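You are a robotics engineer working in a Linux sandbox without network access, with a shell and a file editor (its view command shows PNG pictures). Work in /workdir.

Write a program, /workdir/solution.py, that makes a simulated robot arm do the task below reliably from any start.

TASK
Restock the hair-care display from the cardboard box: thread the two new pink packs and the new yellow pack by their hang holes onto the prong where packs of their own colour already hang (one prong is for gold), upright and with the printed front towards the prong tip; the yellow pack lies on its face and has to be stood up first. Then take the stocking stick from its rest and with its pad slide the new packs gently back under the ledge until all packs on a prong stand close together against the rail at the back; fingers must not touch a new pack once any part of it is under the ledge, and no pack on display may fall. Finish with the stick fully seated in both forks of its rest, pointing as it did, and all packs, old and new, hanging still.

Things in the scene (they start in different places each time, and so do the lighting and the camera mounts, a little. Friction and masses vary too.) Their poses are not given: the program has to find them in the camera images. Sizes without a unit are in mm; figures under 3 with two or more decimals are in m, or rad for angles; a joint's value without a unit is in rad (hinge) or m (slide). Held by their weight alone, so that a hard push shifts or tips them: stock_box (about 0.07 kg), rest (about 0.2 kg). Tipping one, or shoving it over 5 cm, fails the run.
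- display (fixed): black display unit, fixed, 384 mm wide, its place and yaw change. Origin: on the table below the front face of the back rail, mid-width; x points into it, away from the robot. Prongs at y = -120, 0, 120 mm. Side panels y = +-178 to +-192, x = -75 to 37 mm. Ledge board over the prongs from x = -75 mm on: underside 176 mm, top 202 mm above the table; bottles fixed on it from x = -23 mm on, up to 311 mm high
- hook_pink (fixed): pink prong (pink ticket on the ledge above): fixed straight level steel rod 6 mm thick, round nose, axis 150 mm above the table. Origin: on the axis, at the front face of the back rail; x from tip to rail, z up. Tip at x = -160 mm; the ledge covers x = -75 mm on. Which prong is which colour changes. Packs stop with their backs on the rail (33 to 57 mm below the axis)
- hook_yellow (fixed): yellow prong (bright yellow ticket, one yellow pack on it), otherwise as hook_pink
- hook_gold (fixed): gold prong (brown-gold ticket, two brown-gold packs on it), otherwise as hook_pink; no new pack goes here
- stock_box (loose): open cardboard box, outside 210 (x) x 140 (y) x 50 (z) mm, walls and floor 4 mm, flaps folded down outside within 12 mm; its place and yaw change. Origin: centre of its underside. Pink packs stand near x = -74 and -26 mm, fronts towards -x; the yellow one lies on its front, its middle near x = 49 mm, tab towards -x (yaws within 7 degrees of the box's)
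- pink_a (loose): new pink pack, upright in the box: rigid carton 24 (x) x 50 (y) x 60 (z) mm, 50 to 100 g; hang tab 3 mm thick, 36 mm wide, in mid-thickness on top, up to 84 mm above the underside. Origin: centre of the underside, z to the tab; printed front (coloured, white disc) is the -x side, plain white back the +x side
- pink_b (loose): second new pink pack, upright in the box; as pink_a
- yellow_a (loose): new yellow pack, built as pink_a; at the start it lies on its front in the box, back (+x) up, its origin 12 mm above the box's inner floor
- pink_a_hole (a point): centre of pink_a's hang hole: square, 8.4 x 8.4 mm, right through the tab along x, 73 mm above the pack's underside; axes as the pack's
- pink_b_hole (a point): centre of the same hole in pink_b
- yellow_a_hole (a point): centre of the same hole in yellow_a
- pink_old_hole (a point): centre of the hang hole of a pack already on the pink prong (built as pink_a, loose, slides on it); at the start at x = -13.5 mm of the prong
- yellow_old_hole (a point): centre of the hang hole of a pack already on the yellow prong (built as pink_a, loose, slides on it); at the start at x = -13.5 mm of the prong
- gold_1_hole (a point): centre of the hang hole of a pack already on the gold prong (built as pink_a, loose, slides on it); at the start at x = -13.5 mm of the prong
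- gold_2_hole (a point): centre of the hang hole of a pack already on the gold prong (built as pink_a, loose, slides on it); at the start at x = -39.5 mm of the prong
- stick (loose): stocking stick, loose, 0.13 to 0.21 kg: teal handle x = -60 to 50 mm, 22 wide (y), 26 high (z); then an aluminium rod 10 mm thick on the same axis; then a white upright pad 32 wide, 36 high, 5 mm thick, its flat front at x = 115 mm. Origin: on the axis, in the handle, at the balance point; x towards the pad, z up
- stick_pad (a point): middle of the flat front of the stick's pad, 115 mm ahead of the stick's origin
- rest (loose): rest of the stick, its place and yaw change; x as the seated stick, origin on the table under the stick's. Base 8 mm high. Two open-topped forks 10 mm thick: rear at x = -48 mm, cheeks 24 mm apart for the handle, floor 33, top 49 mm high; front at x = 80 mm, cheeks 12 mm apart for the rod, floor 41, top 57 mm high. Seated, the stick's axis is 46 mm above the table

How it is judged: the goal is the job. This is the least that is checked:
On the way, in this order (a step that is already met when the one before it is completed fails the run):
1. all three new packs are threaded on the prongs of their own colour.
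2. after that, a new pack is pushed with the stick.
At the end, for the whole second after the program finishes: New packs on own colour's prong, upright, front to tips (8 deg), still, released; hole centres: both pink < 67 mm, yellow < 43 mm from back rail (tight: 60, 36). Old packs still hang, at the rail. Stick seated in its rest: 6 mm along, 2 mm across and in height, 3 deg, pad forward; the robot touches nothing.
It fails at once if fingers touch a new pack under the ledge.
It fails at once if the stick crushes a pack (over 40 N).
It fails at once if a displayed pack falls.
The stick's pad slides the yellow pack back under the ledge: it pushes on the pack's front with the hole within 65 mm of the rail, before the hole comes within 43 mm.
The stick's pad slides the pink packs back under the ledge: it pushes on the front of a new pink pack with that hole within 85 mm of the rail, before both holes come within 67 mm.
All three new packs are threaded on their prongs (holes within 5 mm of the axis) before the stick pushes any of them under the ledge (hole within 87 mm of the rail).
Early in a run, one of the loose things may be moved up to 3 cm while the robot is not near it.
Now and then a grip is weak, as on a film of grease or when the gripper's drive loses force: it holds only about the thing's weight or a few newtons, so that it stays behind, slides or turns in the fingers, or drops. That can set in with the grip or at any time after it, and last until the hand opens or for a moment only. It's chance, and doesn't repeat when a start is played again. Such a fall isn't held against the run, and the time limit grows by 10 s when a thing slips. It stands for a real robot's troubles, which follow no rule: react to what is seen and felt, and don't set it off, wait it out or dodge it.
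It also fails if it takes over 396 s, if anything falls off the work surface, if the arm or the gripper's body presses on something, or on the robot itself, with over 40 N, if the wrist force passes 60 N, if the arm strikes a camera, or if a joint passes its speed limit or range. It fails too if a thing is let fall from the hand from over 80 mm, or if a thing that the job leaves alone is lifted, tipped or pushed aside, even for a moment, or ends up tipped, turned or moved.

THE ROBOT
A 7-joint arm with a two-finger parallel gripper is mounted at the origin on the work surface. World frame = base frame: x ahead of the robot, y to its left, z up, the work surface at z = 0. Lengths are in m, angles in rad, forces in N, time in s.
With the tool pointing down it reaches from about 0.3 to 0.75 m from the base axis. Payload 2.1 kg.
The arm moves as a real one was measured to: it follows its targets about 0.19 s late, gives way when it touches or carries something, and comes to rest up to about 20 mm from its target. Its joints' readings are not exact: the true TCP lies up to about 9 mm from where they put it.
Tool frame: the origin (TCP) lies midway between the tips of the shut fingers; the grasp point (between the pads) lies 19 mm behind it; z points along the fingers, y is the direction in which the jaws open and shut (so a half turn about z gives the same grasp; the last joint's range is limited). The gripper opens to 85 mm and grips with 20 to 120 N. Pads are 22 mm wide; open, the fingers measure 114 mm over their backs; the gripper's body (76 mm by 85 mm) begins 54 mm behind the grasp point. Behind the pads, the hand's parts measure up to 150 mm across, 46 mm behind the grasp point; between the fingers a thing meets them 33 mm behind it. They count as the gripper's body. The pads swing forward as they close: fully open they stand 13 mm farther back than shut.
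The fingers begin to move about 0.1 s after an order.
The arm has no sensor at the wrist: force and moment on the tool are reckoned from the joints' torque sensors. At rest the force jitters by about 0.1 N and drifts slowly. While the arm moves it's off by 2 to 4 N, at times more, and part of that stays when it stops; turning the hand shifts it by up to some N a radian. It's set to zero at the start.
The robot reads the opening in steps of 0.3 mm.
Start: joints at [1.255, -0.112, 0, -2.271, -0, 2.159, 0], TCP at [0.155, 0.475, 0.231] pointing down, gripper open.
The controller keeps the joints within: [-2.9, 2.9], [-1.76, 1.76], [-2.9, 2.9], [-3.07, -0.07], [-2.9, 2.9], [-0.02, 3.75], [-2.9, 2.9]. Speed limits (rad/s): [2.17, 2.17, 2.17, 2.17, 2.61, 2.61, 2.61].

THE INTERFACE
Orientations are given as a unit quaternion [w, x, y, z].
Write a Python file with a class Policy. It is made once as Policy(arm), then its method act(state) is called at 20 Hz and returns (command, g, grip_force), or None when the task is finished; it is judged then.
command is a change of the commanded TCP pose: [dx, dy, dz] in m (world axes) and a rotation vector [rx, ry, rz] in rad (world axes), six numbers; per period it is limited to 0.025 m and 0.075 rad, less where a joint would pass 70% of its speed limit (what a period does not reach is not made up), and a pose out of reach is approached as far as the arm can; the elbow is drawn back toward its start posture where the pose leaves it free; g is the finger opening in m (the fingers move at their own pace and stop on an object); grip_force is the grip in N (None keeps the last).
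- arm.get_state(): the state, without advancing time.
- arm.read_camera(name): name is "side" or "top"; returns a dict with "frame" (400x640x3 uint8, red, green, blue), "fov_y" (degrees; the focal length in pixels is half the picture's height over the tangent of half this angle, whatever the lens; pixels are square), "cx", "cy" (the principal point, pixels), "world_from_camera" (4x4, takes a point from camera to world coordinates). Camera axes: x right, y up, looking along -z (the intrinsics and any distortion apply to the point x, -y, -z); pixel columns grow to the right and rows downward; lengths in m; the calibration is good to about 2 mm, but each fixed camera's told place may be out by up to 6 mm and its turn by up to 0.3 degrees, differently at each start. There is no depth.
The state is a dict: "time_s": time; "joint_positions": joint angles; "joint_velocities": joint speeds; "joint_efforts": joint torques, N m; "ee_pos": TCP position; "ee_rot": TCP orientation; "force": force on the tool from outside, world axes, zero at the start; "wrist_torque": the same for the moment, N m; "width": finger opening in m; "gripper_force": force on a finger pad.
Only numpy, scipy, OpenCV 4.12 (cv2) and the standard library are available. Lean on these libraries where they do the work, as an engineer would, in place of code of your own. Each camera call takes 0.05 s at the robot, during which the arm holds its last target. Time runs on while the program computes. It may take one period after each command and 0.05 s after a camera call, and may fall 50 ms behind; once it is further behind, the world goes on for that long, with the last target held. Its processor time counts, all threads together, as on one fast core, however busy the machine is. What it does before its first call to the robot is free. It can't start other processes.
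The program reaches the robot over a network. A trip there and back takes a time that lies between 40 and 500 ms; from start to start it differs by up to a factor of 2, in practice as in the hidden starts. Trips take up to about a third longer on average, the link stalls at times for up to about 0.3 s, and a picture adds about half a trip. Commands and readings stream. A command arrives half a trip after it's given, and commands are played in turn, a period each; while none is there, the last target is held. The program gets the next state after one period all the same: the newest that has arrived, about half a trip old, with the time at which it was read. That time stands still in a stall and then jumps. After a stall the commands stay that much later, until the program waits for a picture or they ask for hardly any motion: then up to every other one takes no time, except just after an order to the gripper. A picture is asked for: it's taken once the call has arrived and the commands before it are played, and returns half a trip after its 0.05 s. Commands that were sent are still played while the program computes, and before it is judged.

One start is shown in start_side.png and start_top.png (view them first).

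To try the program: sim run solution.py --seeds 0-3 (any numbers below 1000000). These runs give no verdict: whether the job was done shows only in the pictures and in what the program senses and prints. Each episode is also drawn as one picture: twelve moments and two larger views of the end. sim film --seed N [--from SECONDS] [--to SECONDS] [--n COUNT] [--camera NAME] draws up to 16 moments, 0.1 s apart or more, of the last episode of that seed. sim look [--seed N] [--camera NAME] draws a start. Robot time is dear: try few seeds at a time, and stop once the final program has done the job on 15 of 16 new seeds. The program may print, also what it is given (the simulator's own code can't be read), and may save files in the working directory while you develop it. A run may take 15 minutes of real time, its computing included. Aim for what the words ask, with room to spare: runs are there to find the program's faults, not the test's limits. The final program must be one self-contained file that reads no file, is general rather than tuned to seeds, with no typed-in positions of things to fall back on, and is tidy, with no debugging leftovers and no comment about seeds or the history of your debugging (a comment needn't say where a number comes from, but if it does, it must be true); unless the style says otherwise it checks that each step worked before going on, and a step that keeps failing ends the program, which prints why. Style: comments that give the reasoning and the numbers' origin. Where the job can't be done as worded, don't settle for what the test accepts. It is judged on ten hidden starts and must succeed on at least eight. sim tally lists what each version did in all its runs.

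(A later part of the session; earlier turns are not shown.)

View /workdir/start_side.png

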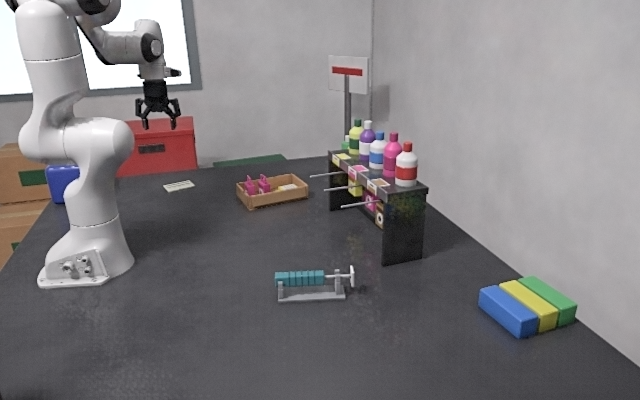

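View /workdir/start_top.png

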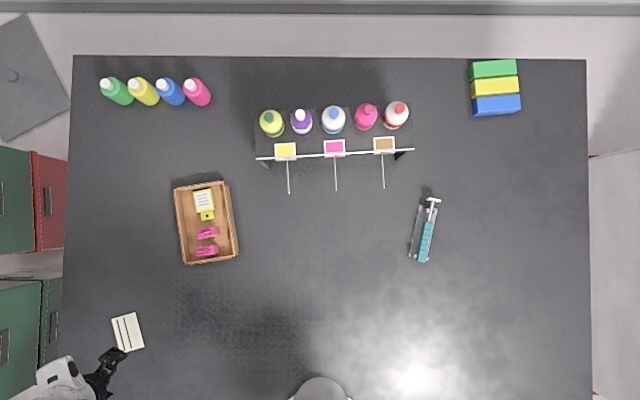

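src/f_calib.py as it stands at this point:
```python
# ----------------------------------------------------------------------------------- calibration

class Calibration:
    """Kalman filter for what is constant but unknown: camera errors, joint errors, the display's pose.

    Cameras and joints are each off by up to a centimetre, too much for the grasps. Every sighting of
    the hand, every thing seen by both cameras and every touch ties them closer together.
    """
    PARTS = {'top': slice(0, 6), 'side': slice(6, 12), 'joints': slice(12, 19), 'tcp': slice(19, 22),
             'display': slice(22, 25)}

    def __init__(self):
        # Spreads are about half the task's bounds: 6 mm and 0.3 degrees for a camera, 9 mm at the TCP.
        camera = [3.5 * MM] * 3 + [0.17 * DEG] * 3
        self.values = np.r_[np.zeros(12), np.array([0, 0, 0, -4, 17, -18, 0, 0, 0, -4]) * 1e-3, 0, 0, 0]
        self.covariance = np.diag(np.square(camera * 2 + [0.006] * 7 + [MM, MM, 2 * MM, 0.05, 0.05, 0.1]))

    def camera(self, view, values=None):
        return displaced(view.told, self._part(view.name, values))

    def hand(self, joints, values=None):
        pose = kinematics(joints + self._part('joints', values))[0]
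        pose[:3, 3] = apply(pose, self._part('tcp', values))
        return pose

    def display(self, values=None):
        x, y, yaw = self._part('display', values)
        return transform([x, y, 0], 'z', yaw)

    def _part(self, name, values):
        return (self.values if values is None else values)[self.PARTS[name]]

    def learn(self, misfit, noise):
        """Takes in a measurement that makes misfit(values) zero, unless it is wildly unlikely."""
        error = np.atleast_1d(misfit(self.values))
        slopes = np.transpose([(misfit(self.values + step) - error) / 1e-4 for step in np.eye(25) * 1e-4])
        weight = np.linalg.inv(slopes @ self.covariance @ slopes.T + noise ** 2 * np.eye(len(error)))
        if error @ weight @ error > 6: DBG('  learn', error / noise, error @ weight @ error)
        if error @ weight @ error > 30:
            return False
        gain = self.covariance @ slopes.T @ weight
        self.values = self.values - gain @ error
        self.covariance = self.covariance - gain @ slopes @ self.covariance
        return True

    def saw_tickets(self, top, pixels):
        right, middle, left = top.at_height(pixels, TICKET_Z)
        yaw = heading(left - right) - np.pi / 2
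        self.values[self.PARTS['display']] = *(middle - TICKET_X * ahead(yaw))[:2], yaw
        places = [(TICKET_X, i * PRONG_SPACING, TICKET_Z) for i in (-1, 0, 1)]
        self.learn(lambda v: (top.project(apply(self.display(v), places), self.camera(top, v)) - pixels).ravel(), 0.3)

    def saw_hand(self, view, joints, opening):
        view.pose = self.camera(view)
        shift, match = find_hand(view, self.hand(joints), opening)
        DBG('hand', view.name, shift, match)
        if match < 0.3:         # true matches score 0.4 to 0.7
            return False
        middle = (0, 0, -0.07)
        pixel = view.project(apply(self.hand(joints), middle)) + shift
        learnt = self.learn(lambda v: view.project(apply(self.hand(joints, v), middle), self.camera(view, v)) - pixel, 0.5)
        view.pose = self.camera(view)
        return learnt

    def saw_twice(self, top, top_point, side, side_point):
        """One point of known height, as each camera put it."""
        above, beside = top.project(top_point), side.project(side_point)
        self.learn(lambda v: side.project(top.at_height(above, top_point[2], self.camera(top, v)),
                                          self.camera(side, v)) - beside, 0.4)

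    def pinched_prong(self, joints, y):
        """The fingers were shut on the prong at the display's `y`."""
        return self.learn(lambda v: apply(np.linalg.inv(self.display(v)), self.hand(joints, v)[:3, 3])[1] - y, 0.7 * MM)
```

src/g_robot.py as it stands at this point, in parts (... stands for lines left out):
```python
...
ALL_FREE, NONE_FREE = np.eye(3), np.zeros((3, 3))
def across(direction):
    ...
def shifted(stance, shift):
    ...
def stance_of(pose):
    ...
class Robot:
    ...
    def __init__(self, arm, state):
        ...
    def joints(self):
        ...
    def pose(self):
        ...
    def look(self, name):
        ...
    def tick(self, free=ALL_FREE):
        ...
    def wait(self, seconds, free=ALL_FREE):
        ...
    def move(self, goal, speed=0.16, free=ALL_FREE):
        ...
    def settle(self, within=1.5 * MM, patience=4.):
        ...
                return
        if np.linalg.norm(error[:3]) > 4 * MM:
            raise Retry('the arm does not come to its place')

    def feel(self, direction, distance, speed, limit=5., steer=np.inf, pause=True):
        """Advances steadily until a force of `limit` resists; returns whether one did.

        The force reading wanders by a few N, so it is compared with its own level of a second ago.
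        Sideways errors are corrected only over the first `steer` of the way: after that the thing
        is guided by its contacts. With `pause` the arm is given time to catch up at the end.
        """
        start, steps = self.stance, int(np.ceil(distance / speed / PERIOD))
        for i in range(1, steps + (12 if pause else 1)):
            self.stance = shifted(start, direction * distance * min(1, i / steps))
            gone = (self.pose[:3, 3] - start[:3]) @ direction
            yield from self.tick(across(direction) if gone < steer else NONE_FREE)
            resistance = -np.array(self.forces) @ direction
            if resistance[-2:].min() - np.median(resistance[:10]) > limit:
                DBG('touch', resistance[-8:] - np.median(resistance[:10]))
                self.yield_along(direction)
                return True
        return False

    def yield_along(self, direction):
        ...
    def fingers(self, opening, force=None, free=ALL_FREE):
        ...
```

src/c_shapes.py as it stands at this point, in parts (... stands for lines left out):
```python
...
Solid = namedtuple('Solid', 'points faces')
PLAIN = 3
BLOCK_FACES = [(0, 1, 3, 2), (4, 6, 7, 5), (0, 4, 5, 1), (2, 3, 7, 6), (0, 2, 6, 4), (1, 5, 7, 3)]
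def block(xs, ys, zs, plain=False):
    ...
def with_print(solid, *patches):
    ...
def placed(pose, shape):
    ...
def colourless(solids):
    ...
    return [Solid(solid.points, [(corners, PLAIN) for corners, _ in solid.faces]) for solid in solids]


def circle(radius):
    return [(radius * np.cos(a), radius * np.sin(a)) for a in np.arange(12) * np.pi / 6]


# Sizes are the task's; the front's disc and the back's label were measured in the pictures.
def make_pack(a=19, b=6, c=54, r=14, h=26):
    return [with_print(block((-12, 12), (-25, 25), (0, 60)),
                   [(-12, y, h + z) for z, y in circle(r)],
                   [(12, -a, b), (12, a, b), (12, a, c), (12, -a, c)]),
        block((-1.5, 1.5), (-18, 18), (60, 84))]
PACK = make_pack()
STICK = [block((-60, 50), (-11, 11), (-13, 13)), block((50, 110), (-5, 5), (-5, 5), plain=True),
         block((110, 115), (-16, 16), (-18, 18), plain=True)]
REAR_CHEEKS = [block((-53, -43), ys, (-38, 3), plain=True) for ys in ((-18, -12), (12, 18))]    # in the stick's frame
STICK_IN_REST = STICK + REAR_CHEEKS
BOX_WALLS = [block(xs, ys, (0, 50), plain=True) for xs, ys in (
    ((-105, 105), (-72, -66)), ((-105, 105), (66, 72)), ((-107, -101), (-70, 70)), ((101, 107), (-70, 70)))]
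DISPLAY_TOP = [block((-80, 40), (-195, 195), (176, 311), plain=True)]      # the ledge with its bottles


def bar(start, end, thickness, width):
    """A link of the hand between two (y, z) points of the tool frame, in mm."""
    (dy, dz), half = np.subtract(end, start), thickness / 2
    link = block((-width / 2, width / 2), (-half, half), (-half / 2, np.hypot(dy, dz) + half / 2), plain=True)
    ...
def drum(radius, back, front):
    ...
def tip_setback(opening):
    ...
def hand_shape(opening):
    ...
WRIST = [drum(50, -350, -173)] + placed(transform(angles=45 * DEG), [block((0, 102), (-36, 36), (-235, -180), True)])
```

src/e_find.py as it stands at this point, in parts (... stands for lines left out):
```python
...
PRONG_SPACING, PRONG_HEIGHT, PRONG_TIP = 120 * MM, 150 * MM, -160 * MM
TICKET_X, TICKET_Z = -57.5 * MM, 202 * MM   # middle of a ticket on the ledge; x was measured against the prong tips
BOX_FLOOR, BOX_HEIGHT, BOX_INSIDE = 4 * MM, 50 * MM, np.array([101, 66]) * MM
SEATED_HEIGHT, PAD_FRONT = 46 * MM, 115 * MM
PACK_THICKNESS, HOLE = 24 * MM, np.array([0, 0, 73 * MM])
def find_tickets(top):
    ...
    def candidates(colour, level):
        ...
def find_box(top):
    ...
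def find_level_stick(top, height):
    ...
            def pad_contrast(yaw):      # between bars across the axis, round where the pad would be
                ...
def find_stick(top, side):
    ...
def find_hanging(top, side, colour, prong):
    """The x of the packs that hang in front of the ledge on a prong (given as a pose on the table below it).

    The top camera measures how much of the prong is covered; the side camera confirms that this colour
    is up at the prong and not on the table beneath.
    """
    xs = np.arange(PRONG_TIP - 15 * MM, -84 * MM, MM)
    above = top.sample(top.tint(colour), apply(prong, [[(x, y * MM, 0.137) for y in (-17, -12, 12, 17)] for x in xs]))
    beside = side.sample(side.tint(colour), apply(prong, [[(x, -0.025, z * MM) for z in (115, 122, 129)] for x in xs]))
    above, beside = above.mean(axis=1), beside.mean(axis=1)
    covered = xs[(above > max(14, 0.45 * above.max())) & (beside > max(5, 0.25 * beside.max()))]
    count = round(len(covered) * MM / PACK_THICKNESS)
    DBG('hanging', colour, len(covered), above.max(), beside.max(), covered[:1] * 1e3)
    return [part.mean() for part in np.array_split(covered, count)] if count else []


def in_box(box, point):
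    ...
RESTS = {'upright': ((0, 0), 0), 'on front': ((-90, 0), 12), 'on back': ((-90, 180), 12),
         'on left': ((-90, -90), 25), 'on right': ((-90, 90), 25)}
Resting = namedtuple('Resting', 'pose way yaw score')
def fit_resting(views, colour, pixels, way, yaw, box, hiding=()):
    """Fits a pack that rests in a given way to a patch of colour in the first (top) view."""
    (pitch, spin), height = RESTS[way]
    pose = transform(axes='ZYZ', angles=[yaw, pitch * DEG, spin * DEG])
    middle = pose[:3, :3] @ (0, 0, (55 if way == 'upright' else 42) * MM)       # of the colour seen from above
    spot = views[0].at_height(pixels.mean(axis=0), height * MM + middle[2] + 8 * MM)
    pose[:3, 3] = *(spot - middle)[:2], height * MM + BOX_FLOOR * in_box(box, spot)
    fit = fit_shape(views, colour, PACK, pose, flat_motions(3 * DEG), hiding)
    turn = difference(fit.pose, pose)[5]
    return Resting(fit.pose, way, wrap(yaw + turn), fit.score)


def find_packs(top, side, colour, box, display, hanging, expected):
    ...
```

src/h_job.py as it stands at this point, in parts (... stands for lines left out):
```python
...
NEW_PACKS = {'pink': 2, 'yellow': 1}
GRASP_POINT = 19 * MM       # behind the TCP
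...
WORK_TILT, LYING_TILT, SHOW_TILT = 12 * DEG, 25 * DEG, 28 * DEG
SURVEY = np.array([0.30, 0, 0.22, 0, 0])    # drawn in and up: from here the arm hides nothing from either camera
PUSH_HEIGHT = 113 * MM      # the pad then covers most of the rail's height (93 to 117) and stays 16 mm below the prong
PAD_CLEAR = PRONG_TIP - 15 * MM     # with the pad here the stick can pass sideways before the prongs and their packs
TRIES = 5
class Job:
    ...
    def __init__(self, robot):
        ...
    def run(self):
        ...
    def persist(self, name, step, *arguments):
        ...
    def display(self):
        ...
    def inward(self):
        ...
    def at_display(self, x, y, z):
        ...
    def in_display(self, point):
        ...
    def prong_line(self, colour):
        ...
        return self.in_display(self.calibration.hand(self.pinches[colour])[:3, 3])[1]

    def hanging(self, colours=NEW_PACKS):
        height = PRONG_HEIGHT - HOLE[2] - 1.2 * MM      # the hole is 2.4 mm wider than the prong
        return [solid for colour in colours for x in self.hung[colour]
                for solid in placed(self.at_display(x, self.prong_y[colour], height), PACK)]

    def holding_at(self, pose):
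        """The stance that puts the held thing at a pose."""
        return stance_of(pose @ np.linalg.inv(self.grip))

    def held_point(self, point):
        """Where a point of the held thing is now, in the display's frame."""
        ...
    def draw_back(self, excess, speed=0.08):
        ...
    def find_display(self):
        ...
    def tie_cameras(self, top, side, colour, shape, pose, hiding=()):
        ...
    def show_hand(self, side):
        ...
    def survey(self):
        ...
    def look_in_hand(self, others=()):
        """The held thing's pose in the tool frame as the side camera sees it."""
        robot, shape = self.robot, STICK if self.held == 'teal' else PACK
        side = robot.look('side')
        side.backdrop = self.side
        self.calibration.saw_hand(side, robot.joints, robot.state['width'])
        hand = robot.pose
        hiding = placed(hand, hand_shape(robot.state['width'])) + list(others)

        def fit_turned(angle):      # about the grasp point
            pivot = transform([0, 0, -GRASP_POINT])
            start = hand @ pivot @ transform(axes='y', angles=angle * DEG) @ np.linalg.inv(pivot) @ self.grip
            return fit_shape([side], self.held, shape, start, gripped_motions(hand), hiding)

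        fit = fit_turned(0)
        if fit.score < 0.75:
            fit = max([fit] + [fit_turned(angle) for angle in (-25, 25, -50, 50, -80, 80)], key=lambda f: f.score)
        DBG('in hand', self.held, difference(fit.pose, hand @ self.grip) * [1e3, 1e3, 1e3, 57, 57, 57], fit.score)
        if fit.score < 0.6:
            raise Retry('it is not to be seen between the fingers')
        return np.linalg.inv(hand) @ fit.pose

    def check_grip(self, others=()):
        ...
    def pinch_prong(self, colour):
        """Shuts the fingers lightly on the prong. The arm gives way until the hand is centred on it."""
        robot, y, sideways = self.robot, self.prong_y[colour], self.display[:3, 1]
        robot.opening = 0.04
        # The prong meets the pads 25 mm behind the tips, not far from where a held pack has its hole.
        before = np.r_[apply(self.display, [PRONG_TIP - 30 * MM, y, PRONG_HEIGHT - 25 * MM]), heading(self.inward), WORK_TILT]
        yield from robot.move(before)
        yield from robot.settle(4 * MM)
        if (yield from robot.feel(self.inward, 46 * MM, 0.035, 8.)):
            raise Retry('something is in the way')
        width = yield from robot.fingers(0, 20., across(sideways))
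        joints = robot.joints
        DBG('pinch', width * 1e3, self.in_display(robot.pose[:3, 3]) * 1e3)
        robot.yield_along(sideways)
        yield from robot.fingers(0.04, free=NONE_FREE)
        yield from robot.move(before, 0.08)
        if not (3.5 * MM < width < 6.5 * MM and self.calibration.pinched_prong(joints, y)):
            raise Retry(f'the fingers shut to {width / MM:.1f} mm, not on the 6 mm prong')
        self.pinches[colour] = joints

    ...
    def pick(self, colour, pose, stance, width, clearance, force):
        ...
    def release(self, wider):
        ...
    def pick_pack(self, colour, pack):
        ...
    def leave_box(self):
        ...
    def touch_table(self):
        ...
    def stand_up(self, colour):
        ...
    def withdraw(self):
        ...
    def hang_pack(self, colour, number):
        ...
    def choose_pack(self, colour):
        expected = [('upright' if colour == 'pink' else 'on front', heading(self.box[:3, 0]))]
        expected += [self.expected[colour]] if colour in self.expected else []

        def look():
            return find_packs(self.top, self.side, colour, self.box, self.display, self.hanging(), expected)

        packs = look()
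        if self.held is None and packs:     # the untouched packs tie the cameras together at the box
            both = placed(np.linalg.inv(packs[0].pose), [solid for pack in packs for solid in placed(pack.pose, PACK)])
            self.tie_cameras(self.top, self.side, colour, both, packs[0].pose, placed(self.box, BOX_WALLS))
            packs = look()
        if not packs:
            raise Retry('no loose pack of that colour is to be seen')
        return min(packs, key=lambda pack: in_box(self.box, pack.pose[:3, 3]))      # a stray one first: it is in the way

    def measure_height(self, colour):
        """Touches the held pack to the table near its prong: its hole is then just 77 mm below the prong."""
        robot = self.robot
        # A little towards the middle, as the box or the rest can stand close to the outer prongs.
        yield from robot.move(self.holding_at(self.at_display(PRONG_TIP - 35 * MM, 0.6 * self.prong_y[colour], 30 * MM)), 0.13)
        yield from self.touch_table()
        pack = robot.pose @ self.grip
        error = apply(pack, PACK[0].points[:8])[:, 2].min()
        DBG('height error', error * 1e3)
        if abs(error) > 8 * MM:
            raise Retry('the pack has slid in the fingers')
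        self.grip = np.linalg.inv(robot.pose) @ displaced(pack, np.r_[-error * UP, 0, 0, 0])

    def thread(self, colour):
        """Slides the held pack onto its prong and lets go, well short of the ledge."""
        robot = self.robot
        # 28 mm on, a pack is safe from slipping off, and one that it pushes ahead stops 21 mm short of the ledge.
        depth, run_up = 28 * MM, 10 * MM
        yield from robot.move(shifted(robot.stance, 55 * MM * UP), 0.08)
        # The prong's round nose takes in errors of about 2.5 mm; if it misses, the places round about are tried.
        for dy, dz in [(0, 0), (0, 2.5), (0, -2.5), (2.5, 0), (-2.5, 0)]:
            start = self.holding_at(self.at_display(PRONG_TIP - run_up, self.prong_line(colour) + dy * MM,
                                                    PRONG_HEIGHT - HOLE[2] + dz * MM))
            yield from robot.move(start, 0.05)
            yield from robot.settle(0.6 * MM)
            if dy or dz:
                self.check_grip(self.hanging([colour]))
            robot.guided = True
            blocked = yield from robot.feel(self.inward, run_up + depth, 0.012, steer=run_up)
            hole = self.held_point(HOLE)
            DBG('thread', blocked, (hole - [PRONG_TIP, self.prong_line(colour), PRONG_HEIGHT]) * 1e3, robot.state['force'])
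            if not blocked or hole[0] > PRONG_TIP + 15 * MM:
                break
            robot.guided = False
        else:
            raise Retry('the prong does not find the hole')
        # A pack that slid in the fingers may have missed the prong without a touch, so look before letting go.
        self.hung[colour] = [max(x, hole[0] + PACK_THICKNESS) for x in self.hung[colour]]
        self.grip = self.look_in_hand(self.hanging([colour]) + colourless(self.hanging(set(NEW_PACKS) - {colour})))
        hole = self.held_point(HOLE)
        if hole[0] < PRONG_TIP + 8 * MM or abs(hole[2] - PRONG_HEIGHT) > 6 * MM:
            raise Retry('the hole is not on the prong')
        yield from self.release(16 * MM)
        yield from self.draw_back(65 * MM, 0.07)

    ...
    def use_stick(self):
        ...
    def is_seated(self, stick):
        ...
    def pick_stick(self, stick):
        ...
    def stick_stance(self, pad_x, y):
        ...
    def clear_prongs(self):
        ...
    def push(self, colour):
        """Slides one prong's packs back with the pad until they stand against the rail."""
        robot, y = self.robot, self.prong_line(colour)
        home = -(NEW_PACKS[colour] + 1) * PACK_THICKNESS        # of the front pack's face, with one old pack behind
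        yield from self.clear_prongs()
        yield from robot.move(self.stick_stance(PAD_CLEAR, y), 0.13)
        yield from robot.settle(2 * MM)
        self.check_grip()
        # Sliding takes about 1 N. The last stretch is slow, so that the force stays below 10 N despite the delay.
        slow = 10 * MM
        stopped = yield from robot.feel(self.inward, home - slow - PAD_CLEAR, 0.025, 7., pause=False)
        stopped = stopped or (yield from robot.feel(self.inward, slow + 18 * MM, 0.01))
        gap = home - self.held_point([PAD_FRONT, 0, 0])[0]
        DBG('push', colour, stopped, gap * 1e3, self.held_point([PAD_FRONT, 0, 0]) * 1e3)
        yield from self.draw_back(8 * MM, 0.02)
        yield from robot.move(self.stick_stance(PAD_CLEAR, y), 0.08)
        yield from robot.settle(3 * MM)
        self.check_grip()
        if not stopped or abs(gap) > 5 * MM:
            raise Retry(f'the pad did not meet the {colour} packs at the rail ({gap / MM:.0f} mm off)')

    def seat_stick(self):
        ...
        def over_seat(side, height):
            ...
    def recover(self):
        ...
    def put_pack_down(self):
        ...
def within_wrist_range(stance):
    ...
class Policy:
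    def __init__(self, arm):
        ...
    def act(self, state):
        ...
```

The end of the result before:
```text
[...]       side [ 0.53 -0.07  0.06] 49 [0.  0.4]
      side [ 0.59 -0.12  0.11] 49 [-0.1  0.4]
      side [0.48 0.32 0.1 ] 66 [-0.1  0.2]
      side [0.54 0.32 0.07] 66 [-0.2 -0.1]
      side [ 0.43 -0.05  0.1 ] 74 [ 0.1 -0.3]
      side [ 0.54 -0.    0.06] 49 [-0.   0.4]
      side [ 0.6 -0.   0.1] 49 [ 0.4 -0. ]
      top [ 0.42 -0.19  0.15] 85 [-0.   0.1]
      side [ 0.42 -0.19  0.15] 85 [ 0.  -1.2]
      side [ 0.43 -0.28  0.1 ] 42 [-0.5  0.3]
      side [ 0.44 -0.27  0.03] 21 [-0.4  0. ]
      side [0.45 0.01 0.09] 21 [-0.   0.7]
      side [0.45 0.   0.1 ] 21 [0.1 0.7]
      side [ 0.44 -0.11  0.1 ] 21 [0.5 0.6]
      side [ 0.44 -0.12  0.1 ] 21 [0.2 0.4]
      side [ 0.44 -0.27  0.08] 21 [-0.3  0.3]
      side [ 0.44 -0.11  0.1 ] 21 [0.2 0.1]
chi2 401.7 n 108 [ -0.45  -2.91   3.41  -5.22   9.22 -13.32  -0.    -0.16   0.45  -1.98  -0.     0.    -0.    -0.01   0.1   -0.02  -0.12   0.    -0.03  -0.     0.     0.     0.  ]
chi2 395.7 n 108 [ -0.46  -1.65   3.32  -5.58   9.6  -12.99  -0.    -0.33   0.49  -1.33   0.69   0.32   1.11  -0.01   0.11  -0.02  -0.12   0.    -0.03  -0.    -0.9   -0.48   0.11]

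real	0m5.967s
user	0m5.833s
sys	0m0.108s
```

```bash
cd /workdir; sed -i 's/max_nfev=4)/max_nfev=12,method="trf",x_scale=10)/' batch.py; export OMP_NUM_THREADS=1 OPENBLAS_NUM_THREADS=1; time python3 batch.py 0 1 2
```

```text
chi2 105.6 n 108 [ -9.82 -15.42  12.07 -14.56  21.27 -13.63  -0.    -0.    -0.     0.     0.     0.    -0.    -0.    -0.     0.    -0.    -0.    -0.     0.     0.    -0.     0.  ]
chi2 88.5 n 108 [ -6.13  -6.21   8.6   -8.56  22.47 -17.42  -0.    -0.62  -0.14  -4.06   0.    -0.    -0.     0.     0.     0.     0.    -0.     0.     0.    -0.     0.     0.  ]
[-0.8  0.2  0.4 -0.1  0.8  0.4  0.   0.4  0.5 -0.   0.3  0.5] [-0.2  0.2 -0.4 -0.  -0.2 -0.3] [-0. -1.] [0.4 0.1]
      side [0.15 0.47 0.23] 85 [-0.2 -0.5]
      top [0.42 0.19 0.15] 85 [0.1 0.1]
      side [0.42 0.19 0.15] 85 [-0.1  0.3]
      side [0.43 0.32 0.1 ] 66 [0.1 0.4]
      side [ 0.55 -0.    0.04] 49 [0.1 0.1]
      side [0.54 0.31 0.07] 66 [0.1 0.1]
[ 0.6 -0.8  0.9 -1.  -0.3  0.  -0.2  0.3  1.4  0.2  0.3  1. ] [ 0.2 -0.   0.   0.1 -0.2 -0. ] [ 0.3 -0.9] [ 0.4 -0.4]
      side [0.15 0.47 0.23] 85 [-0.2 -0.6]
      top [0.42 0.19 0.15] 85 [-0.2  0. ]
      side [0.42 0.19 0.15] 85 [-0.3  0.4]
      side [0.41 0.33 0.1 ] 66 [0.1 0.3]
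      side [ 0.55 -0.05  0.06] 49 [0.2 0.5]
      side [0.46 0.33 0.1 ] 66 [-0.2  0.2]
      side [0.53 0.34 0.07] 66 [0.  0.1]
      side [ 0.46 -0.01  0.1 ] 74 [ 0.  -0.4]
      side [0.54 0.08 0.06] 49 [ 0.3 -0.4]
      side [0.59 0.14 0.1 ] 49 [-0.1 -0. ]
      top [ 0.42 -0.19  0.15] 85 [ 0.1 -0.3]
      side [ 0.42 -0.19  0.15] 85 [-0.1 -0.7]
      side [ 0.46 -0.27  0.09] 42 [-0.1  0.4]
      side [ 0.47 -0.27  0.03] 21 [ 0.1 -0.1]
      side [0.44 0.12 0.1 ] 21 [0.2 0.8]
      side [ 0.46 -0.27  0.1 ] 42 [-0.1 -0.1]
[-0.9  0.2 -0.4  0.5  0.9 -0.9 -0.5 -0.9  0.2  0.2  2.1 -0.2] [ 0.4 -0.5  0.6  0.2  0.4  0.5] [0.3 0.7] [-0.2 -0.2 -0.6]
      side [0.15 0.47 0.23] 85 [ 0.1 -1. ]
      top [0.42 0.19 0.15] 85 [-0.3  0.1]
      side [0.42 0.19 0.15] 85 [-0.4 -0.1]
      side [0.43 0.32 0.1 ] 66 [-0.3 -0. ]
      side [ 0.53 -0.07  0.06] 49 [0.  0.2]
      side [ 0.59 -0.12  0.11] 49 [-0.2 -0. ]
      side [0.48 0.32 0.1 ] 66 [-0.1  0.3]
      side [0.54 0.32 0.07] 66 [-0. -0.]
      side [ 0.43 -0.05  0.1 ] 74 [ 0.4 -0.5]
      side [ 0.54 -0.    0.06] 49 [-0.   0.3]
      side [ 0.6 -0.   0.1] 49 [ 0.3 -0.3]
      top [ 0.42 -0.19  0.15] 85 [-0.2 -0.1]
      side [ 0.42 -0.19  0.15] 85 [-0.2 -0.9]
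      side [ 0.43 -0.28  0.1 ] 42 [-0.3 -0.1]
      side [ 0.44 -0.27  0.03] 21 [-0.3 -0.5]
      side [0.45 0.01 0.09] 21 [0.1 0.8]
      side [0.45 0.   0.1 ] 21 [0.1 0.8]
      side [ 0.44 -0.11  0.1 ] 21 [0.5 0.6]
      side [ 0.44 -0.12  0.1 ] 21 [0.1 0.4]
      side [ 0.44 -0.27  0.08] 21 [-0.2 -0.2]
      side [ 0.44 -0.11  0.1 ] 21 [0.2 0.1]
chi2 85.5 n 108 [ -5.71  -2.09   8.24  -2.64  23.22 -17.26  -0.    -0.61  -0.22  -4.64   0.     0.    -0.     0.08   0.06  -0.22  -0.25   0.01  -0.    -0.     0.     0.     0.  ]
chi2 80.8 n 108 [ -5.51   4.04   7.54  -3.31  24.14 -15.37   0.    -1.02  -0.23  -2.81   2.49   0.43   3.49   0.09   0.14  -0.2   -0.24   0.    -0.01  -0.    -2.33  -0.5   -0.75]

real	0m7.399s
user	0m7.326s
sys	0m0.068s
```

```bash
cd /workdir; python3 - <<'E'
def sub(f,*pairs):
    s=open(f).read()
    for a,b in pairs:
        assert a in s,(f,a)
        s=s.replace(a,b)
    open(f,'w').write(s)
import textwrap,inspect
open('sub.py','w').write('''def sub(f,*pairs):
    s=open(f).read()
    for a,b in pairs:
        assert a in s,(f,a)
        s=s.replace(a,b)
    open(f,'w').write(s)
''')
sub('src/f_calib.py',("[0, 0, 0, -4, 17, -18, 0, 0, 0, -4]","[-2, -2, 3, -6, 21, -18, 0, 0, 0, -4.3]"),("[0.006] * 7","[0.005] * 7"),
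("        learnt = self.learn(lambda v: view.project(apply(self.hand(joints, v), middle), self.camera(view, v)) - pixel, 0.5)\n        view.pose = self.camera(view)\n        return learnt\n",
"        # The side view is taken often, with much the same small error each time, so it counts for less.\n        self.learn(lambda v: view.project(apply(self.hand(joints, v), middle), self.camera(view, v)) - pixel,\n                   0.4 if view.name == 'top' else 0.8)\n"),
("            return False\n        middle","            return\n        middle"))
sub('src/g_robot.py',("* 24, 24)","* 60, 60)"),("np.median(resistance[:10])","np.median(resistance)"),("its own level of a second ago","its median of the last three seconds"))
s=open('src/c_shapes.py').read();a=s.index("# Sizes are the task's");b=s.index("STICK = ")
s=s[:a]+'''# Sizes are the task's; the print was measured in the pictures. The band across the front is orange on a
# yellow pack, which has no yellow tint, and dark pink on a pink one.
CARTON, TAB = block((-12, 12), (-25, 25), (0, 60)), block((-1.5, 1.5), (-18, 18), (60, 84))
FRONT_DISC = [(-12, y, 24 + z) for z, y in circle(14)]
FRONT_BAND = [(-12, -23, 46), (-12, -23, 57), (-12, 23, 57), (-12, 23, 46)]
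BACK_LABEL = [(12, -19, 6), (12, 19, 6), (12, 19, 54), (12, -19, 54)]
'''+s[b:]
s=s.replace("STICK_IN_REST = STICK + REAR_CHEEKS\n","""STICK_IN_REST = STICK + REAR_CHEEKS
SHAPES = {'pink': [with_print(CARTON, FRONT_DISC, BACK_LABEL), TAB],
          'yellow': [with_print(CARTON, FRONT_DISC, FRONT_BAND, BACK_LABEL), TAB], 'teal': STICK}
""")
open('src/c_shapes.py','w').write(s)
sub('src/e_find.py',("colour, PACK, pose","colour, SHAPES[colour], pose"),
("""    above = top.sample(top.tint(colour), apply(prong, [[(x, y * MM, 0.137) for y in (-17, -12, 12, 17)] for x in xs]))
    beside = side.sample(side.tint(colour), apply(prong, [[(x, -0.025, z * MM) for z in (115, 122, 129)] for x in xs]))
    above, beside = above.mean(axis=1), beside.mean(axis=1)
""","""    shoulders = apply(prong, [[(x, y * MM, 136 * MM) for y in (-17, -12, 12, 17)] for x in xs])     # a carton's top
    above, beside = (view.sample(view.tint(colour), shoulders).mean(axis=1) for view in (top, side))
"""),("max(5, 0.25 * beside.max())","max(4, 0.25 * beside.max())"))
sub('src/h_job.py',("height), PACK)]","height), SHAPES[colour])]"),("        robot, shape = self.robot, STICK if self.held == 'teal' else PACK\n","        robot, shape = self.robot, SHAPES[self.held]\n"),
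("placed(pack.pose, PACK)","placed(pack.pose, SHAPES[colour])"),("PACK[0].points[:8]","CARTON.points"),
("        side.backdrop = self.side\n        self.calibration.saw_hand(side, robot.joints, robot.state['width'])\n","        side.backdrop = self.side\n"),
("        yield from robot.settle(4 * MM)\n","        yield from robot.settle(3 * MM)\n        self.calibration.saw_hand(robot.look('side'), robot.joints, robot.state['width'])\n"),
("""        # A pack that slid in the fingers may have missed the prong without a touch, so look before letting go.
        self.hung[colour] = [max(x, hole[0] + PACK_THICKNESS) for x in self.hung[colour]]
        self.grip = self.look_in_hand(self.hanging([colour]) + colourless(self.hanging(set(NEW_PACKS) - {colour})))
        hole = self.held_point(HOLE)
        if hole[0] < PRONG_TIP + 8 * MM or abs(hole[2] - PRONG_HEIGHT) > 6 * MM:
            raise Retry('the hole is not on the prong')
""","""        # A pack that sank in the fingers could have passed under the prong, so the prong must be felt to
        # carry it. A weak grip gives way instead; then the camera has to show the hole on the prong.
        carried = yield from robot.feel(-UP, 14 * MM, 0.015, 3.5, steer=-np.inf)
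        DBG('carried', carried, (self.held_point(HOLE) - hole) * 1e3)
        if not carried:
            self.hung[colour] = [max(x, hole[0] + PACK_THICKNESS) for x in self.hung[colour]]
            self.grip = self.look_in_hand(self.surroundings(colour))
            hole = self.held_point(HOLE)
            if hole[0] < PRONG_TIP + 8 * MM or abs(hole[2] - PRONG_HEIGHT) > 7 * MM:
                raise Retry('the hole is not on the prong')
"""),("self.check_grip(self.hanging([colour]))","self.check_grip(self.surroundings(colour))"),
("    def holding_at(self",'''    def surroundings(self, colour):
        """The hanging packs, as they matter when a pack of that colour is looked for beside them."""
        return self.hanging([colour]) + colourless(self.hanging(set(NEW_PACKS) - {colour}))

    def holding_at(self'''),("abs(gap) > 5 * MM","abs(gap) > 6 * MM"))
E
cat > mk.sh <<'E'
#!/bin/bash
# usage: mk.sh seeds...   builds a recording copy and runs it
cat src/[a-h]_*.py ${EXTRA:-/dev/null} rec.py > dev.py
for s in "$@"; do echo $s > seed.txt; sim run dev.py --seeds $s > data/out_$s.txt; grep -vE "hand (side|top)| box |touch \[|^1 run" data/out_$s.txt; done
E
time ./mk.sh 3 4
```

```text
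seed 3: ran (258.08 s, 4.59 s of it while the program computed)
  peaks (forces smoothed over 0.04 s; joint_speed as a share of its limit): {'wrist_N': 12.33, 'joint_speed': 0.48}
  printed:
    0.0 tie teal [-0.72 -0.08 -1.27] 0.97
    9.4 pinch 5.33 [-143.28  117.99  123.82]
    15.5 pinch 5.03 [-144.41   -0.14  124.5 ]
    18.6 hanging pink 0 0.0 0.6387793 []
    18.6 hanging yellow 0 0.4539038 0.41753423 []
    18.6 pack pink 197 upright [450.47 302.99   4.  ] -0.17 0.99
    18.6 pack pink 190 upright [497.43 297.21   4.  ] -5.86 0.99
    18.6 tie pink [-1.84  0.01 -1.66] 0.96
    18.6 pack pink 197 upright [449.84 303.29   4.  ] -0.10 0.99
    18.6 pack pink 190 upright [496.8  297.54   4.  ] -5.81 0.99
    27.2 grip 49.43 52.41 [ 0.52  0.22  1.24  1.07 -2.76 -4.52]
    31.6 in hand pink [-2.48 -0.04  0.65  0.01 -0.65  0.  ] 0.96
    34.3 height error -3.96
    43.3 thread False [27.87 -0.17 -0.38] [-0.81 -1.81 -2.61]
    44.2 carried True [ 0.44  0.09 -1.18]
    47.7 hanging pink 27 54.263897 35.03627 [-145.]
    47.7 hanging yellow 0 0.6429419 -0.15060303 []
    47.7 pack pink 188 upright [496.87 297.42   4.  ] -5.82 0.99
    56.0 grip 49.43 52.37 [ 0.71  0.37  1.46  0.58 -2.98 -5.95]
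    60.3 in hand pink [-2.65 -0.03  0.76  0.   -0.12  0.  ] 0.97
    63.1 height error -0.11
    72.8 thread False [27.43 -0.21 -0.17] [-2.18 -2.2  -0.67]
    73.2 carried True [ 0.24 -0.06 -1.19]
    76.7 hanging pink 49 51.766155 37.93949 [-147.]
    76.7 hanging yellow 0 0.47302002 -0.31773436 []
    76.7 pack yellow 263 on front [612.49 287.7   16.  ] -3.58 0.93
    87.3 grip 49.14 53.23 [ 0.06 -0.42  0.19  0.18 -1.39  0.01]
    87 s, hang yellow pack 1: the grip has gone weak
    92.2 hanging pink 49 51.763153 38.315594 [-147.]
    92.2 hanging yellow 0 0.6597217 -0.13383788 []
    92.2 pack yellow 267 on front [612.57 291.51  16.  ] -2.74 0.93
    104.5 grip 49.14 53.20 [ 0.2  -0.15  0.53  1.25 -2.46  2.07]
    116.2 in hand yellow [ 0.04 -4.91  6.01  3.52  0.05  0.01] 0.95
    117 s, hang yellow pack 1: it slid 9 mm and turned 4 degrees in the fingers
    125.3 hanging pink 49 51.628048 38.20027 [-147.]
    125.3 hanging yellow 0 0.48151612 -0.5311621 []
    125.3 pack yellow 195 upright [426.19 -71.05   0.  ] 90.22 0.99
    134.3 grip 49.43 52.56 [ 1.32 -0.29  0.74  2.53 -3.27  1.85]
    138.3 in hand yellow [-3.49 -0.05  0.01 -0.03  2.17 -0.01] 0.92
    140.9 height error 0.07
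    148.7 thread False [27.14 -0.07  0.24] [-1.73 -1.03 -2.26]
    149.7 carried True [ 0.56 -0.2  -1.74]
    153.1 hanging pink 49 51.54989 37.82322 [-147.]
    153.1 hanging yellow 27 31.297886 21.329887 [-145.]
    153.1 tie teal [-0.33 -0.04  0.53] 0.97
    156.4 stick [ 454.26 -288.82   46.19] [6.17 0.88 0.  ] [0.983, 0.973]
    156.4 stick [ 454.26 -288.82   46.19] [6.17 0.88 0.  ] [0.983, 0.973]
    164.7 grip 21.02 69.90 [ 0.49 -0.73  0.72 -0.32 -1.77  3.69]
    164.7 in hand teal [ 0.49  0.05  1.55  0.13 -1.14 -0.  ] 0.93
    165 s, push the packs home and seat the stick: the grip has gone weak
    169.4 hanging pink 48 51.696037 37.44709 [-146.]
    169.4 hanging yellow 26 31.552519 21.660353 [-145.]
    169.4 stick [ 454.14 -288.57   45.83] [7.23 0.93 0.  ] [0.982, 0.973]
    177.7 grip 21.02 70.17 [ 0.68 -0.48  0.33 -1.11 -2.88  3.37]
    177.7 in hand teal [ 0.62  0.08  1.53  0.12 -0.93  0.  ] 0.94
    184.5 in hand teal [ 1.04  0.02  0.41  0.01 -0.93 -0.  ] 0.90
    190.9 push pink True 2.73 [-74.73 120.01 109.42]
    194.1 in hand teal [ 1.71  0.03  0.33  0.01 -0.85  0.  ] 0.86
    196.0 in hand teal [ 8.82  0.11  4.02  0.04 -3.37 -0.  ] 0.59
    196 s, push the packs home and seat the stick: it is not to be seen between the fingers
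    201.0 in hand teal [-0.78 -0.1   1.9   0.04 -0.3  -0.  ] 0.95
    209.1 seat True [-0.26 -0.17  1.82 -2.26 -6.03 -1.02]
    213.2 hanging pink 0 3.2866309 17.953787 []
    213.2 hanging yellow 25 31.102013 21.234667 [-145.]
    213.2 stick [ 455.27 -287.71   45.93] [6.9  0.59 0.  ] [0.983, 0.973]
    222.6 grip 21.02 69.97 [ 0.81 -0.43  0.46 -0.77 -3.02  0.04]
    222.6 in hand teal [ 0.53  0.07  1.74  0.1  -0.8   0.  ] 0.94
    228.8 in hand teal [ 1.08  0.02  0.38  0.01 -0.79  0.  ] 0.93
    236.0 push yellow True 2.60 [-50.6   -0.55 109.62]
    239.2 in hand teal [ 1.53  0.02  0.22  0.01 -0.58  0.  ] 0.92
    243.3 in hand teal [-0.76 -0.1   1.45  0.03 -0.23  0.  ] 0.95
    251.2 seat True [-0.66 -0.06  1.37 -1.6  -5.09 -1.07]
    255.2 hanging pink 0 3.652246 18.48249 []
    255.2 hanging yellow 0 1.5084816 0.23801273 []
    255.2 stick [ 455.82 -286.74   46.16] [ 7.55  0.7  -0.  ] [0.982, 0.971]
    done: three packs hung and pushed home, the stick is in its rest
seed 3 drawn, picture: /workdir/pics/film_23_3.png
seed 4: ran (204.11 s, 2.17 s of it while the program computed)
  peaks (forces smoothed over 0.04 s; joint_speed as a share of its limit): {'wrist_N': 13.83, 'joint_speed': 0.48}
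  printed:
    0.0 tie teal [ 3.63  0.75 -4.2 ] 0.98
    10.8 pinch 5.33 [-144.46  120.05  124.3 ]
    17.6 pinch 5.03 [-144.02 -120.35  124.1 ]
    20.8 hanging pink 0 0.70548344 0.43456054 []
    20.8 hanging yellow 0 2.0539308 1.9067457 []
    20.8 pack pink 223 upright [427.87 292.01   4.  ] 2.35 0.99
    20.8 pack pink 220 upright [476.68 287.36   4.  ] -1.99 0.99
    20.8 tie pink [-2.43 -0.1   3.85] 0.98
    20.8 pack pink 223 upright [426.99 291.62   4.  ] 2.46 0.99
    20.8 pack pink 220 upright [475.96 286.62   4.  ] -1.94 0.99
    29.0 grip 49.43 52.14 [ 0.58  0.35  0.7   0.42 -1.99 -4.45]
    34.3 in hand pink [-3.34  0.26 -0.07 -0.02 -0.25 -0.  ] 0.94
    37.3 height error -0.26
    46.0 thread False [26.91  0.02 -0.25] [ 0.02  4.   -1.33]
    47.0 carried True [ 0.92 -0.09 -1.15]
    50.8 hanging pink 28 56.623447 60.819386 [-146.]
    50.8 hanging yellow 0 1.7332032 1.4292969 []
    50.8 pack pink 215 upright [476.07 286.4    4.  ] -1.70 0.99
    59.5 grip 49.43 52.33 [ 0.6   0.36  1.08  0.67 -3.22 -5.27]
    64.7 in hand pink [-3.74  0.3   0.2   0.12  1.47  0.  ] 0.97
    67.8 height error -0.10
    75.2 thread False [27.02  0.63 -0.28] [ 1.47  3.08 -0.19]
    76.2 carried True [ 1.16 -0.07 -1.1 ]
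    79.9 hanging pink 52 57.774338 60.835865 [-146.]
    79.9 hanging yellow 0 1.8382618 1.1149464 []
    79.9 pack yellow 288 on front [588.82 285.54  16.  ] 1.50 0.95
    91.3 grip 49.14 53.37 [ 0.2  -0.41  0.61  1.35 -1.46 -0.74]
    101.1 in hand yellow [-0.76 -8.74  6.4   2.24 -0.18  0.02] 0.94
    102 s, hang yellow pack 1: it slid 12 mm and turned 2 degrees in the fingers
    110.1 hanging pink 52 57.930336 60.796623 [-146.]
    110.1 hanging yellow 0 1.6682081 0.63676274 []
    110.1 pack yellow 202 upright [447.16 -26.71   0.  ] 85.92 0.99
    119.2 grip 49.43 52.62 [ 0.83 -0.01  1.11  2.54 -1.32 -1.92]
    123.6 in hand yellow [-2.31  0.18 -0.57 -0.   -0.03  0.  ] 0.90
    126.6 height error -0.22
    136.2 thread False [25.82 -0.8   0.35] [ 1.37  3.7  -1.71]
    137.2 carried True [ 1.35 -0.12 -1.64]
    141.0 hanging pink 53 57.706646 60.95072 [-147.]
    141.0 hanging yellow 27 29.183832 22.356853 [-145.]
    141.0 tie teal [ 0.47  0.1  -1.01] 0.98
    144.6 stick [ 452.54 -274.96   45.39] [12.15  0.07 -0.  ] [0.989, 0.984]
    144.6 stick [ 452.54 -274.96   45.39] [12.15  0.07 -0.  ] [0.989, 0.984]
    153.7 grip 21.02 69.43 [ 0.49 -0.71  0.84 -0.07 -1.85  3.86]
    153.7 in hand teal [-0.82 -0.18  0.11 -0.19  0.88  0.  ] 0.93
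    160.8 in hand teal [ 1.24 -0.1   3.17  0.01  0.07  0.  ] 0.94
    167.9 push yellow True 4.32 [-52.32 120.32 110.22]
    171.2 in hand teal [ 1.73 -0.14  3.12  0.03  0.31 -0.  ] 0.93
    174.9 in hand teal [-1.21  0.1   2.48  0.07  0.8   0.  ] 0.92
    181.1 push pink True 3.06 [ -75.06 -120.06  109.89]
    184.1 in hand teal [-0.13  0.01  2.55  0.05  0.66 -0.  ] 0.92
    187.9 in hand teal [ 0.98  0.22  1.37  0.16 -0.72  0.  ] 0.93
    196.9 seat True [ 1.11 -0.69  1.28 -6.67 -9.94 -3.35]
    201.2 hanging pink 0 11.107863 12.099432 []
    201.2 hanging yellow 0 1.4006958 2.7895606 []
    201.2 stick [ 453.74 -274.97   45.41] [12.67  0.06  0.  ] [0.989, 0.984]
    done: three packs hung and pushed home, the stick is in its rest
seed 4 drawn, picture: /workdir/pics/film_24_4.png

real	5m31.520s
user	0m0.052s
sys	0m0.015s
```

```bash
cd /workdir && wc -l src/*.py && cat src/a_head.py src/b_arm.py src/c_shapes.py && cat mk.sh rec.py
```

```bash
cd /workdir && cat src/d_vision.py src/e_find.py
```

```bash
cd /workdir && cat src/f_calib.py src/g_robot.py
```

```bash
cd /workdir && head -c 29000 src/h_job.py
```

```bash
cd /workdir && tail -c +29001 src/h_job.py; sim tally
```

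```text
   63 src/a_head.py
   89 src/b_arm.py
   90 src/c_shapes.py
  180 src/d_vision.py
  145 src/e_find.py
   75 src/f_calib.py
  123 src/g_robot.py
  536 src/h_job.py
 1301 total
"""Restock the hair-care display: thread three packs on their prongs, push them home with the stick."""
from collections import deque, namedtuple

import cv2
import numpy as np
from scipy.optimize import least_squares
from scipy.spatial.transform import Rotation

cv2.setNumThreads(1)
MM, DEG, PERIOD = 1e-3, np.pi / 180, 0.05
UP = np.array([0., 0., 1.])


class Failure(Exception):
    """A step cannot be done: the program says why and ends."""


class Retry(Exception):
    """A step went wrong in a way that a fresh look and a fresh grip may cure."""


def transform(position=(0, 0, 0), axes='z', angles=0.):
    """4x4 pose from a position and Euler angles."""
    pose = np.eye(4)
    pose[:3, :3] = Rotation.from_euler(axes, angles).as_matrix()
    pose[:3, 3] = position
    return pose


def apply(pose, points):
    return np.asarray(points) @ pose[:3, :3].T + pose[:3, 3]


def difference(a, b):
    """Shift and rotation vector, in world axes, that take pose b to pose a."""
    return np.r_[a[:3, 3] - b[:3, 3], Rotation.from_matrix(a[:3, :3] @ b[:3, :3].T).as_rotvec()]


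def displaced(pose, change):
    """Inverse of difference()."""
    moved = np.eye(4)
    moved[:3, :3] = Rotation.from_rotvec(change[3:]).as_matrix() @ pose[:3, :3]
    moved[:3, 3] = pose[:3, 3] + change[:3]
    return moved


def wrap(angle):
    return (angle + np.pi) % (2 * np.pi) - np.pi


def heading(vector):
    return np.arctan2(vector[1], vector[0])


def ahead(yaw):
    return np.array([np.cos(yaw), np.sin(yaw), 0.])


def tool(stance):
    """Tool pose of a stance (x, y, z, yaw, tilt): jaws level, fingers leaning towards `yaw` by `tilt`."""
    return transform(stance[:3], 'ZYX', [stance[3], -stance[4], np.pi])


# ---------------------------------------------------------------------------------------- the arm

# Franka Panda link table (a, d, alpha; modified Denavit-Hartenberg). With TCP_LENGTH past the
# last joint it reproduces the TCP that the robot reports.
LINKS = [(0, .333, 0), (0, 0, -90), (0, .316, 90), (.0825, 0, 90), (-.0825, .384, -90), (0, 0, 90), (.088, 0, 90)]
TCP_LENGTH, FLANGE_LENGTH = 0.2804, 0.085
JOINT_LOW = np.array([-2.9, -1.76, -2.9, -3.07, -2.9, -0.02, -2.9])
JOINT_HIGH = np.array([2.9, 1.76, 2.9, -0.07, 2.9, 3.75, 2.9])
# The arm acts like springs at the flange and in the joints, pulling against dry joint friction.
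# These figures describe recorded trial moves to about 0.8 mm; only their ratios matter here.
FLANGE_SPRING = np.diag([775.] * 3 + [40.] * 3)
JOINT_SPRING = np.diag([40., 30, 50, 25, 35, 25, 10])
JOINT_FRICTION = np.array([1.22, 1.4, 0.64, 1.35, 0.72, 0.83, 0.82])
# Each period the controller draws these shares of the joints' way back to the start posture, as far
# as the TCP allows (also from the recordings).
ELBOW_PULL = 0.03 * np.array([0, 1, 1, 1, 1, 1, 0])


def kinematics(joints, length=TCP_LENGTH):
    """Pose and Jacobian of the point `length` along the last joint's axis."""
    pose, axes, origins = np.eye(4), [], []
    for (a, d, alpha), angle in zip(LINKS, joints):
        c, s, ca, sa = np.cos(angle), np.sin(angle), np.cos(alpha * DEG), np.sin(alpha * DEG)
        pose = pose @ [[c, -s, 0, a], [s * ca, c * ca, -sa, -sa * d], [s * sa, c * sa, ca, ca * d], [0, 0, 0, 1]]
        axes.append(pose[:3, 2])
        origins.append(pose[:3, 3].copy())
    pose[:3, 3] += length * pose[:3, 2]
    return pose, np.vstack([np.cross(axes, pose[:3, 3] - origins).T, np.transpose(axes)])


def joint_step(joints, home, goal):
    """The change of joint targets that the robot's controller will make for a new TCP target."""
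    pose, jacobian = kinematics(joints)
    inverse = jacobian.T @ np.linalg.inv(jacobian @ jacobian.T + 1e-5 * np.eye(6))
    pull = ELBOW_PULL * (home - joints)
    return inverse @ (difference(goal, pose) - jacobian @ pull) + pull


class Servo:
    """Turns wanted poses into commands, making up for the arm's friction and sag.

    Friction alone leaves the TCP up to 8 mm short of its target, and with half a second of delay
    feedback is too slow to cross that dead band. So each joint's target is led by the stretch that
    just overcomes its friction, in the direction in which it is about to move. A slow integrator
    removes what is left.
    """

    def __init__(self, joints):
        self.home = np.array(joints)
        self.joints = np.array(joints)              # where the joints are meant to be
        self.sent = kinematics(joints)[0]           # the controller's present target
        self.lean = np.zeros(7)                     # -1..1: which way each joint is being led
        self.lead = np.zeros(7)
        self.trim = np.zeros(6)                     # the integrator
        self.trims = deque([self.trim] * SM, SM)    # its values of the last half second, oldest first
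        self.trail = deque([self.sent] * 14, 14)    # wanted poses of the last 0.7 s, oldest first
        self.stride = 0.                            # the largest joint step of the last period

    def command(self, wanted, measured, free):
        """`free` (3x3) projects onto the directions in which no contact holds the arm back."""
        # The arm runs 0.35 to 0.7 s behind, so it is compared with the nearest pose of that age.
        ages = np.array([pose[:3, 3] for pose in self.trail])
        nearest = np.argmin(np.linalg.norm(ages[:8] - measured[:3, 3], axis=1))
        # Corrections that are still on their way are not asked for again.
        error = difference(self.trail[nearest], measured) - (self.trim - self.trims[0])
        pace = difference(wanted, self.trail[0]) / (14 * PERIOD)
        if np.linalg.norm(pace[:3]) < 0.06 and np.linalg.norm(pace[3:]) < 0.1:
            step = np.r_[free @ np.clip(error[:3], -4 * MM, 4 * MM), 0.5 * np.clip(error[3:], -.02, .02)]
            self.trim = self.trim + GAIN * PERIOD * step
        self.trims.append(self.trim)
        self.trail.append(wanted)

        aim = displaced(wanted, self.trim)
        step = joint_step(self.joints, self.home, aim)
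        self.joints += step
        self.stride = np.abs(step).max()
        self.lean = np.clip(self.lean + step / EPS, -1, 1)
        flange = kinematics(self.joints, FLANGE_LENGTH)[1]
        stretch = np.linalg.solve(flange.T @ FLANGE_SPRING @ flange + JOINT_SPRING, JOINT_FRICTION * self.lean)
        # Slightly too little lead cannot cause hunting; its rate is kept within the command limits.
        self.lead += np.clip(SHARE * stretch - self.lead, -0.012, 0.012)
        target = displaced(aim, kinematics(self.joints)[1] @ self.lead)
        change = difference(target, self.sent)
        change /= max(1, np.linalg.norm(change[:3]) / 0.024, np.linalg.norm(change[3:]) / 0.07)
        self.sent = displaced(self.sent, change)
        return change


GAIN, EPS, SHARE, SM = 2.0, 0.001, 0.82, 10
# ------------------------------------------------------------------------------ shapes of things

# A shape is a list of convex solids. A face is (corner numbers, paint): paints 0..2 are the thing's
# colour on faces across its x, y and z (each is lit differently); PLAIN is black, white or grey.
Solid = namedtuple('Solid', 'points faces')
PLAIN = 3
BLOCK_FACES = [(0, 1, 3, 2), (4, 6, 7, 5), (0, 4, 5, 1), (2, 3, 7, 6), (0, 2, 6, 4), (1, 5, 7, 3)]


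def block(xs, ys, zs, plain=False):
    """Cuboid from its limits in mm."""
    points = np.array([(x, y, z) for x in xs for y in ys for z in zs]) * MM
    return Solid(points, [(face, PLAIN if plain else i // 2) for i, face in enumerate(BLOCK_FACES)])


def with_print(solid, *patches):
    """Adds colourless patches, each an outline in mm that runs anticlockwise as seen from outside."""
    points, faces = solid.points, list(solid.faces)
    for outline in patches:
        faces.append((tuple(range(len(points), len(points) + len(outline))), PLAIN))
        points = np.vstack([points, np.array(outline) * MM])
    return Solid(points, faces)


def placed(pose, shape):
    return [Solid(apply(pose, solid.points), solid.faces) for solid in shape]


def colourless(solids):
    """The solids as things that only hide others."""
    return [Solid(solid.points, [(corners, PLAIN) for corners, _ in solid.faces]) for solid in solids]


def circle(radius):
    return [(radius * np.cos(a), radius * np.sin(a)) for a in np.arange(12) * np.pi / 6]


# Sizes are the task's; the print was measured in the pictures. The band across the front is orange on a
# yellow pack, which has no yellow tint, and dark pink on a pink one.
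CARTON, TAB = block((-12, 12), (-25, 25), (0, 60)), block((-1.5, 1.5), (-18, 18), (60, 84))
FRONT_DISC = [(-12, y, 24 + z) for z, y in circle(14)]
FRONT_BAND = [(-12, -23, 46), (-12, -23, 57), (-12, 23, 57), (-12, 23, 46)]
BACK_LABEL = [(12, -19, 6), (12, 19, 6), (12, 19, 54), (12, -19, 54)]
STICK = [block((-60, 50), (-11, 11), (-13, 13)), block((50, 110), (-5, 5), (-5, 5), plain=True),
         block((110, 115), (-16, 16), (-18, 18), plain=True)]
REAR_CHEEKS = [block((-53, -43), ys, (-38, 3), plain=True) for ys in ((-18, -12), (12, 18))]    # in the stick's frame
STICK_IN_REST = STICK + REAR_CHEEKS
SHAPES = {'pink': [with_print(CARTON, FRONT_DISC, BACK_LABEL), TAB],
          'yellow': [with_print(CARTON, FRONT_DISC, FRONT_BAND, BACK_LABEL), TAB], 'teal': STICK}
BOX_WALLS = [block(xs, ys, (0, 50), plain=True) for xs, ys in (
    ((-105, 105), (-72, -66)), ((-105, 105), (66, 72)), ((-107, -101), (-70, 70)), ((101, 107), (-70, 70)))]
DISPLAY_TOP = [block((-80, 40), (-195, 195), (176, 311), plain=True)]      # the ledge with its bottles


def bar(start, end, thickness, width):
    """A link of the hand between two (y, z) points of the tool frame, in mm."""
    (dy, dz), half = np.subtract(end, start), thickness / 2
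    link = block((-width / 2, width / 2), (-half, half), (-half / 2, np.hypot(dy, dz) + half / 2), plain=True)
    return placed(transform(np.r_[0, start] * MM, 'x', np.arctan2(-dy, dz)), [link])[0]


def drum(radius, back, front):
    """A round part of the hand on the tool's axis, in mm."""
    points = np.array([(x, y, z) for z in (back, front) for x, y in circle(radius)]) * MM
    sides = [(i, (i + 1) % 12, (i + 1) % 12 + 12, i + 12) for i in range(12)]
    return Solid(points, [(face, PLAIN) for face in sides + [tuple(range(11, -1, -1)), tuple(range(12, 24))]])


def tip_setback(opening):
    """How far the finger tips stand behind the TCP: they swing on a 57.5 mm link (13 mm when wide open)."""
    return 57.2 * MM - np.sqrt((57.5 * MM) ** 2 - (opening / 2 - 5.7 * MM) ** 2)


def hand_shape(opening):
    """The black hand in the tool frame: a Robotiq 2F-85's linkage, matched to the pictures."""
    gap, tip = opening / 2 / MM, -tip_setback(opening) / MM
    swing = np.arcsin((gap - 5.7) / 57.5)
    crank = (30.6 + 31.7 * np.cos(0.55 - swing), -105 + 31.7 * np.sin(0.55 - swing))
    pivot, knuckle = (gap + 7.5, tip - 44.5), (gap + 25.5, tip - 55)
    links = [((gap + 6, tip - 41), (gap + 6, tip - 3.5), 14, 19), (pivot, knuckle, 14, 28),
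             (knuckle, crank, 14, 23), (crank, (30.6, -105), 10, 13), (pivot, (13.2, -102), 9, 33)]
    shape = [bar((side * a[0], a[1]), (side * b[0], b[1]), thickness, width)
             for side in (-1, 1) for a, b, thickness, width in links]
    return shape + [block((-12, 12), (-32, 32), (-130, -74), plain=True), drum(35.5, -173, -123)]


# The white wrist above the hand, generously, with the grip that sticks out of it at 45 degrees.
WRIST = [drum(50, -350, -173)] + placed(transform(angles=45 * DEG), [block((0, 102), (-36, 36), (-235, -180), True)])


#!/bin/bash
# usage: mk.sh seeds...   builds a recording copy and runs it
cat src/[a-h]_*.py ${EXTRA:-/dev/null} rec.py > dev.py
for s in "$@"; do echo $s > seed.txt; sim run dev.py --seeds $s > data/out_$s.txt; grep -vE "hand (side|top)| box |touch \[|^1 run" data/out_$s.txt; done

# ---- development recorder
import pickle as _pk, os as _os
np.set_printoptions(precision=2,suppress=True,linewidth=200)
_T=[0.]
def DBG(*a): print('%.1f'%_T[0],*['%.2f'%x if isinstance(x,float) else x for x in a])
_P=Policy
class _Arm:
    def __init__(s,arm,o): s.arm=arm;s.o=o
    def get_state(s): return s.arm.get_state()
    def read_camera(s,n):
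        c=s.arm.read_camera(n);r=getattr(s.o,'robot',None)
        s.o._pics.append((n,c,s.arm.get_state(),r.calibration.values.copy() if r else None));return c
class Policy(_P):
    def __init__(s,arm):
        s._pics=[];s._log=[];super().__init__(_Arm(arm,s))
    def _dump(s):
        _pk.dump((s._log,s._pics),open('data/run_%s.pkl'%_os.environ.get('X',open('seed.txt').read().strip()),'wb'))
    def act(s,st):
        _T[0]=st['time_s']
        try: r=super().act(st)
        except BaseException: s._dump();raise
        s._log.append((st,s.robot.stance.copy(),s.robot.calibration.values.copy(),s.robot.opening))
        if r is None or len(s._log)%DUMP==0: s._dump()
        return r
DUMP=1000
```

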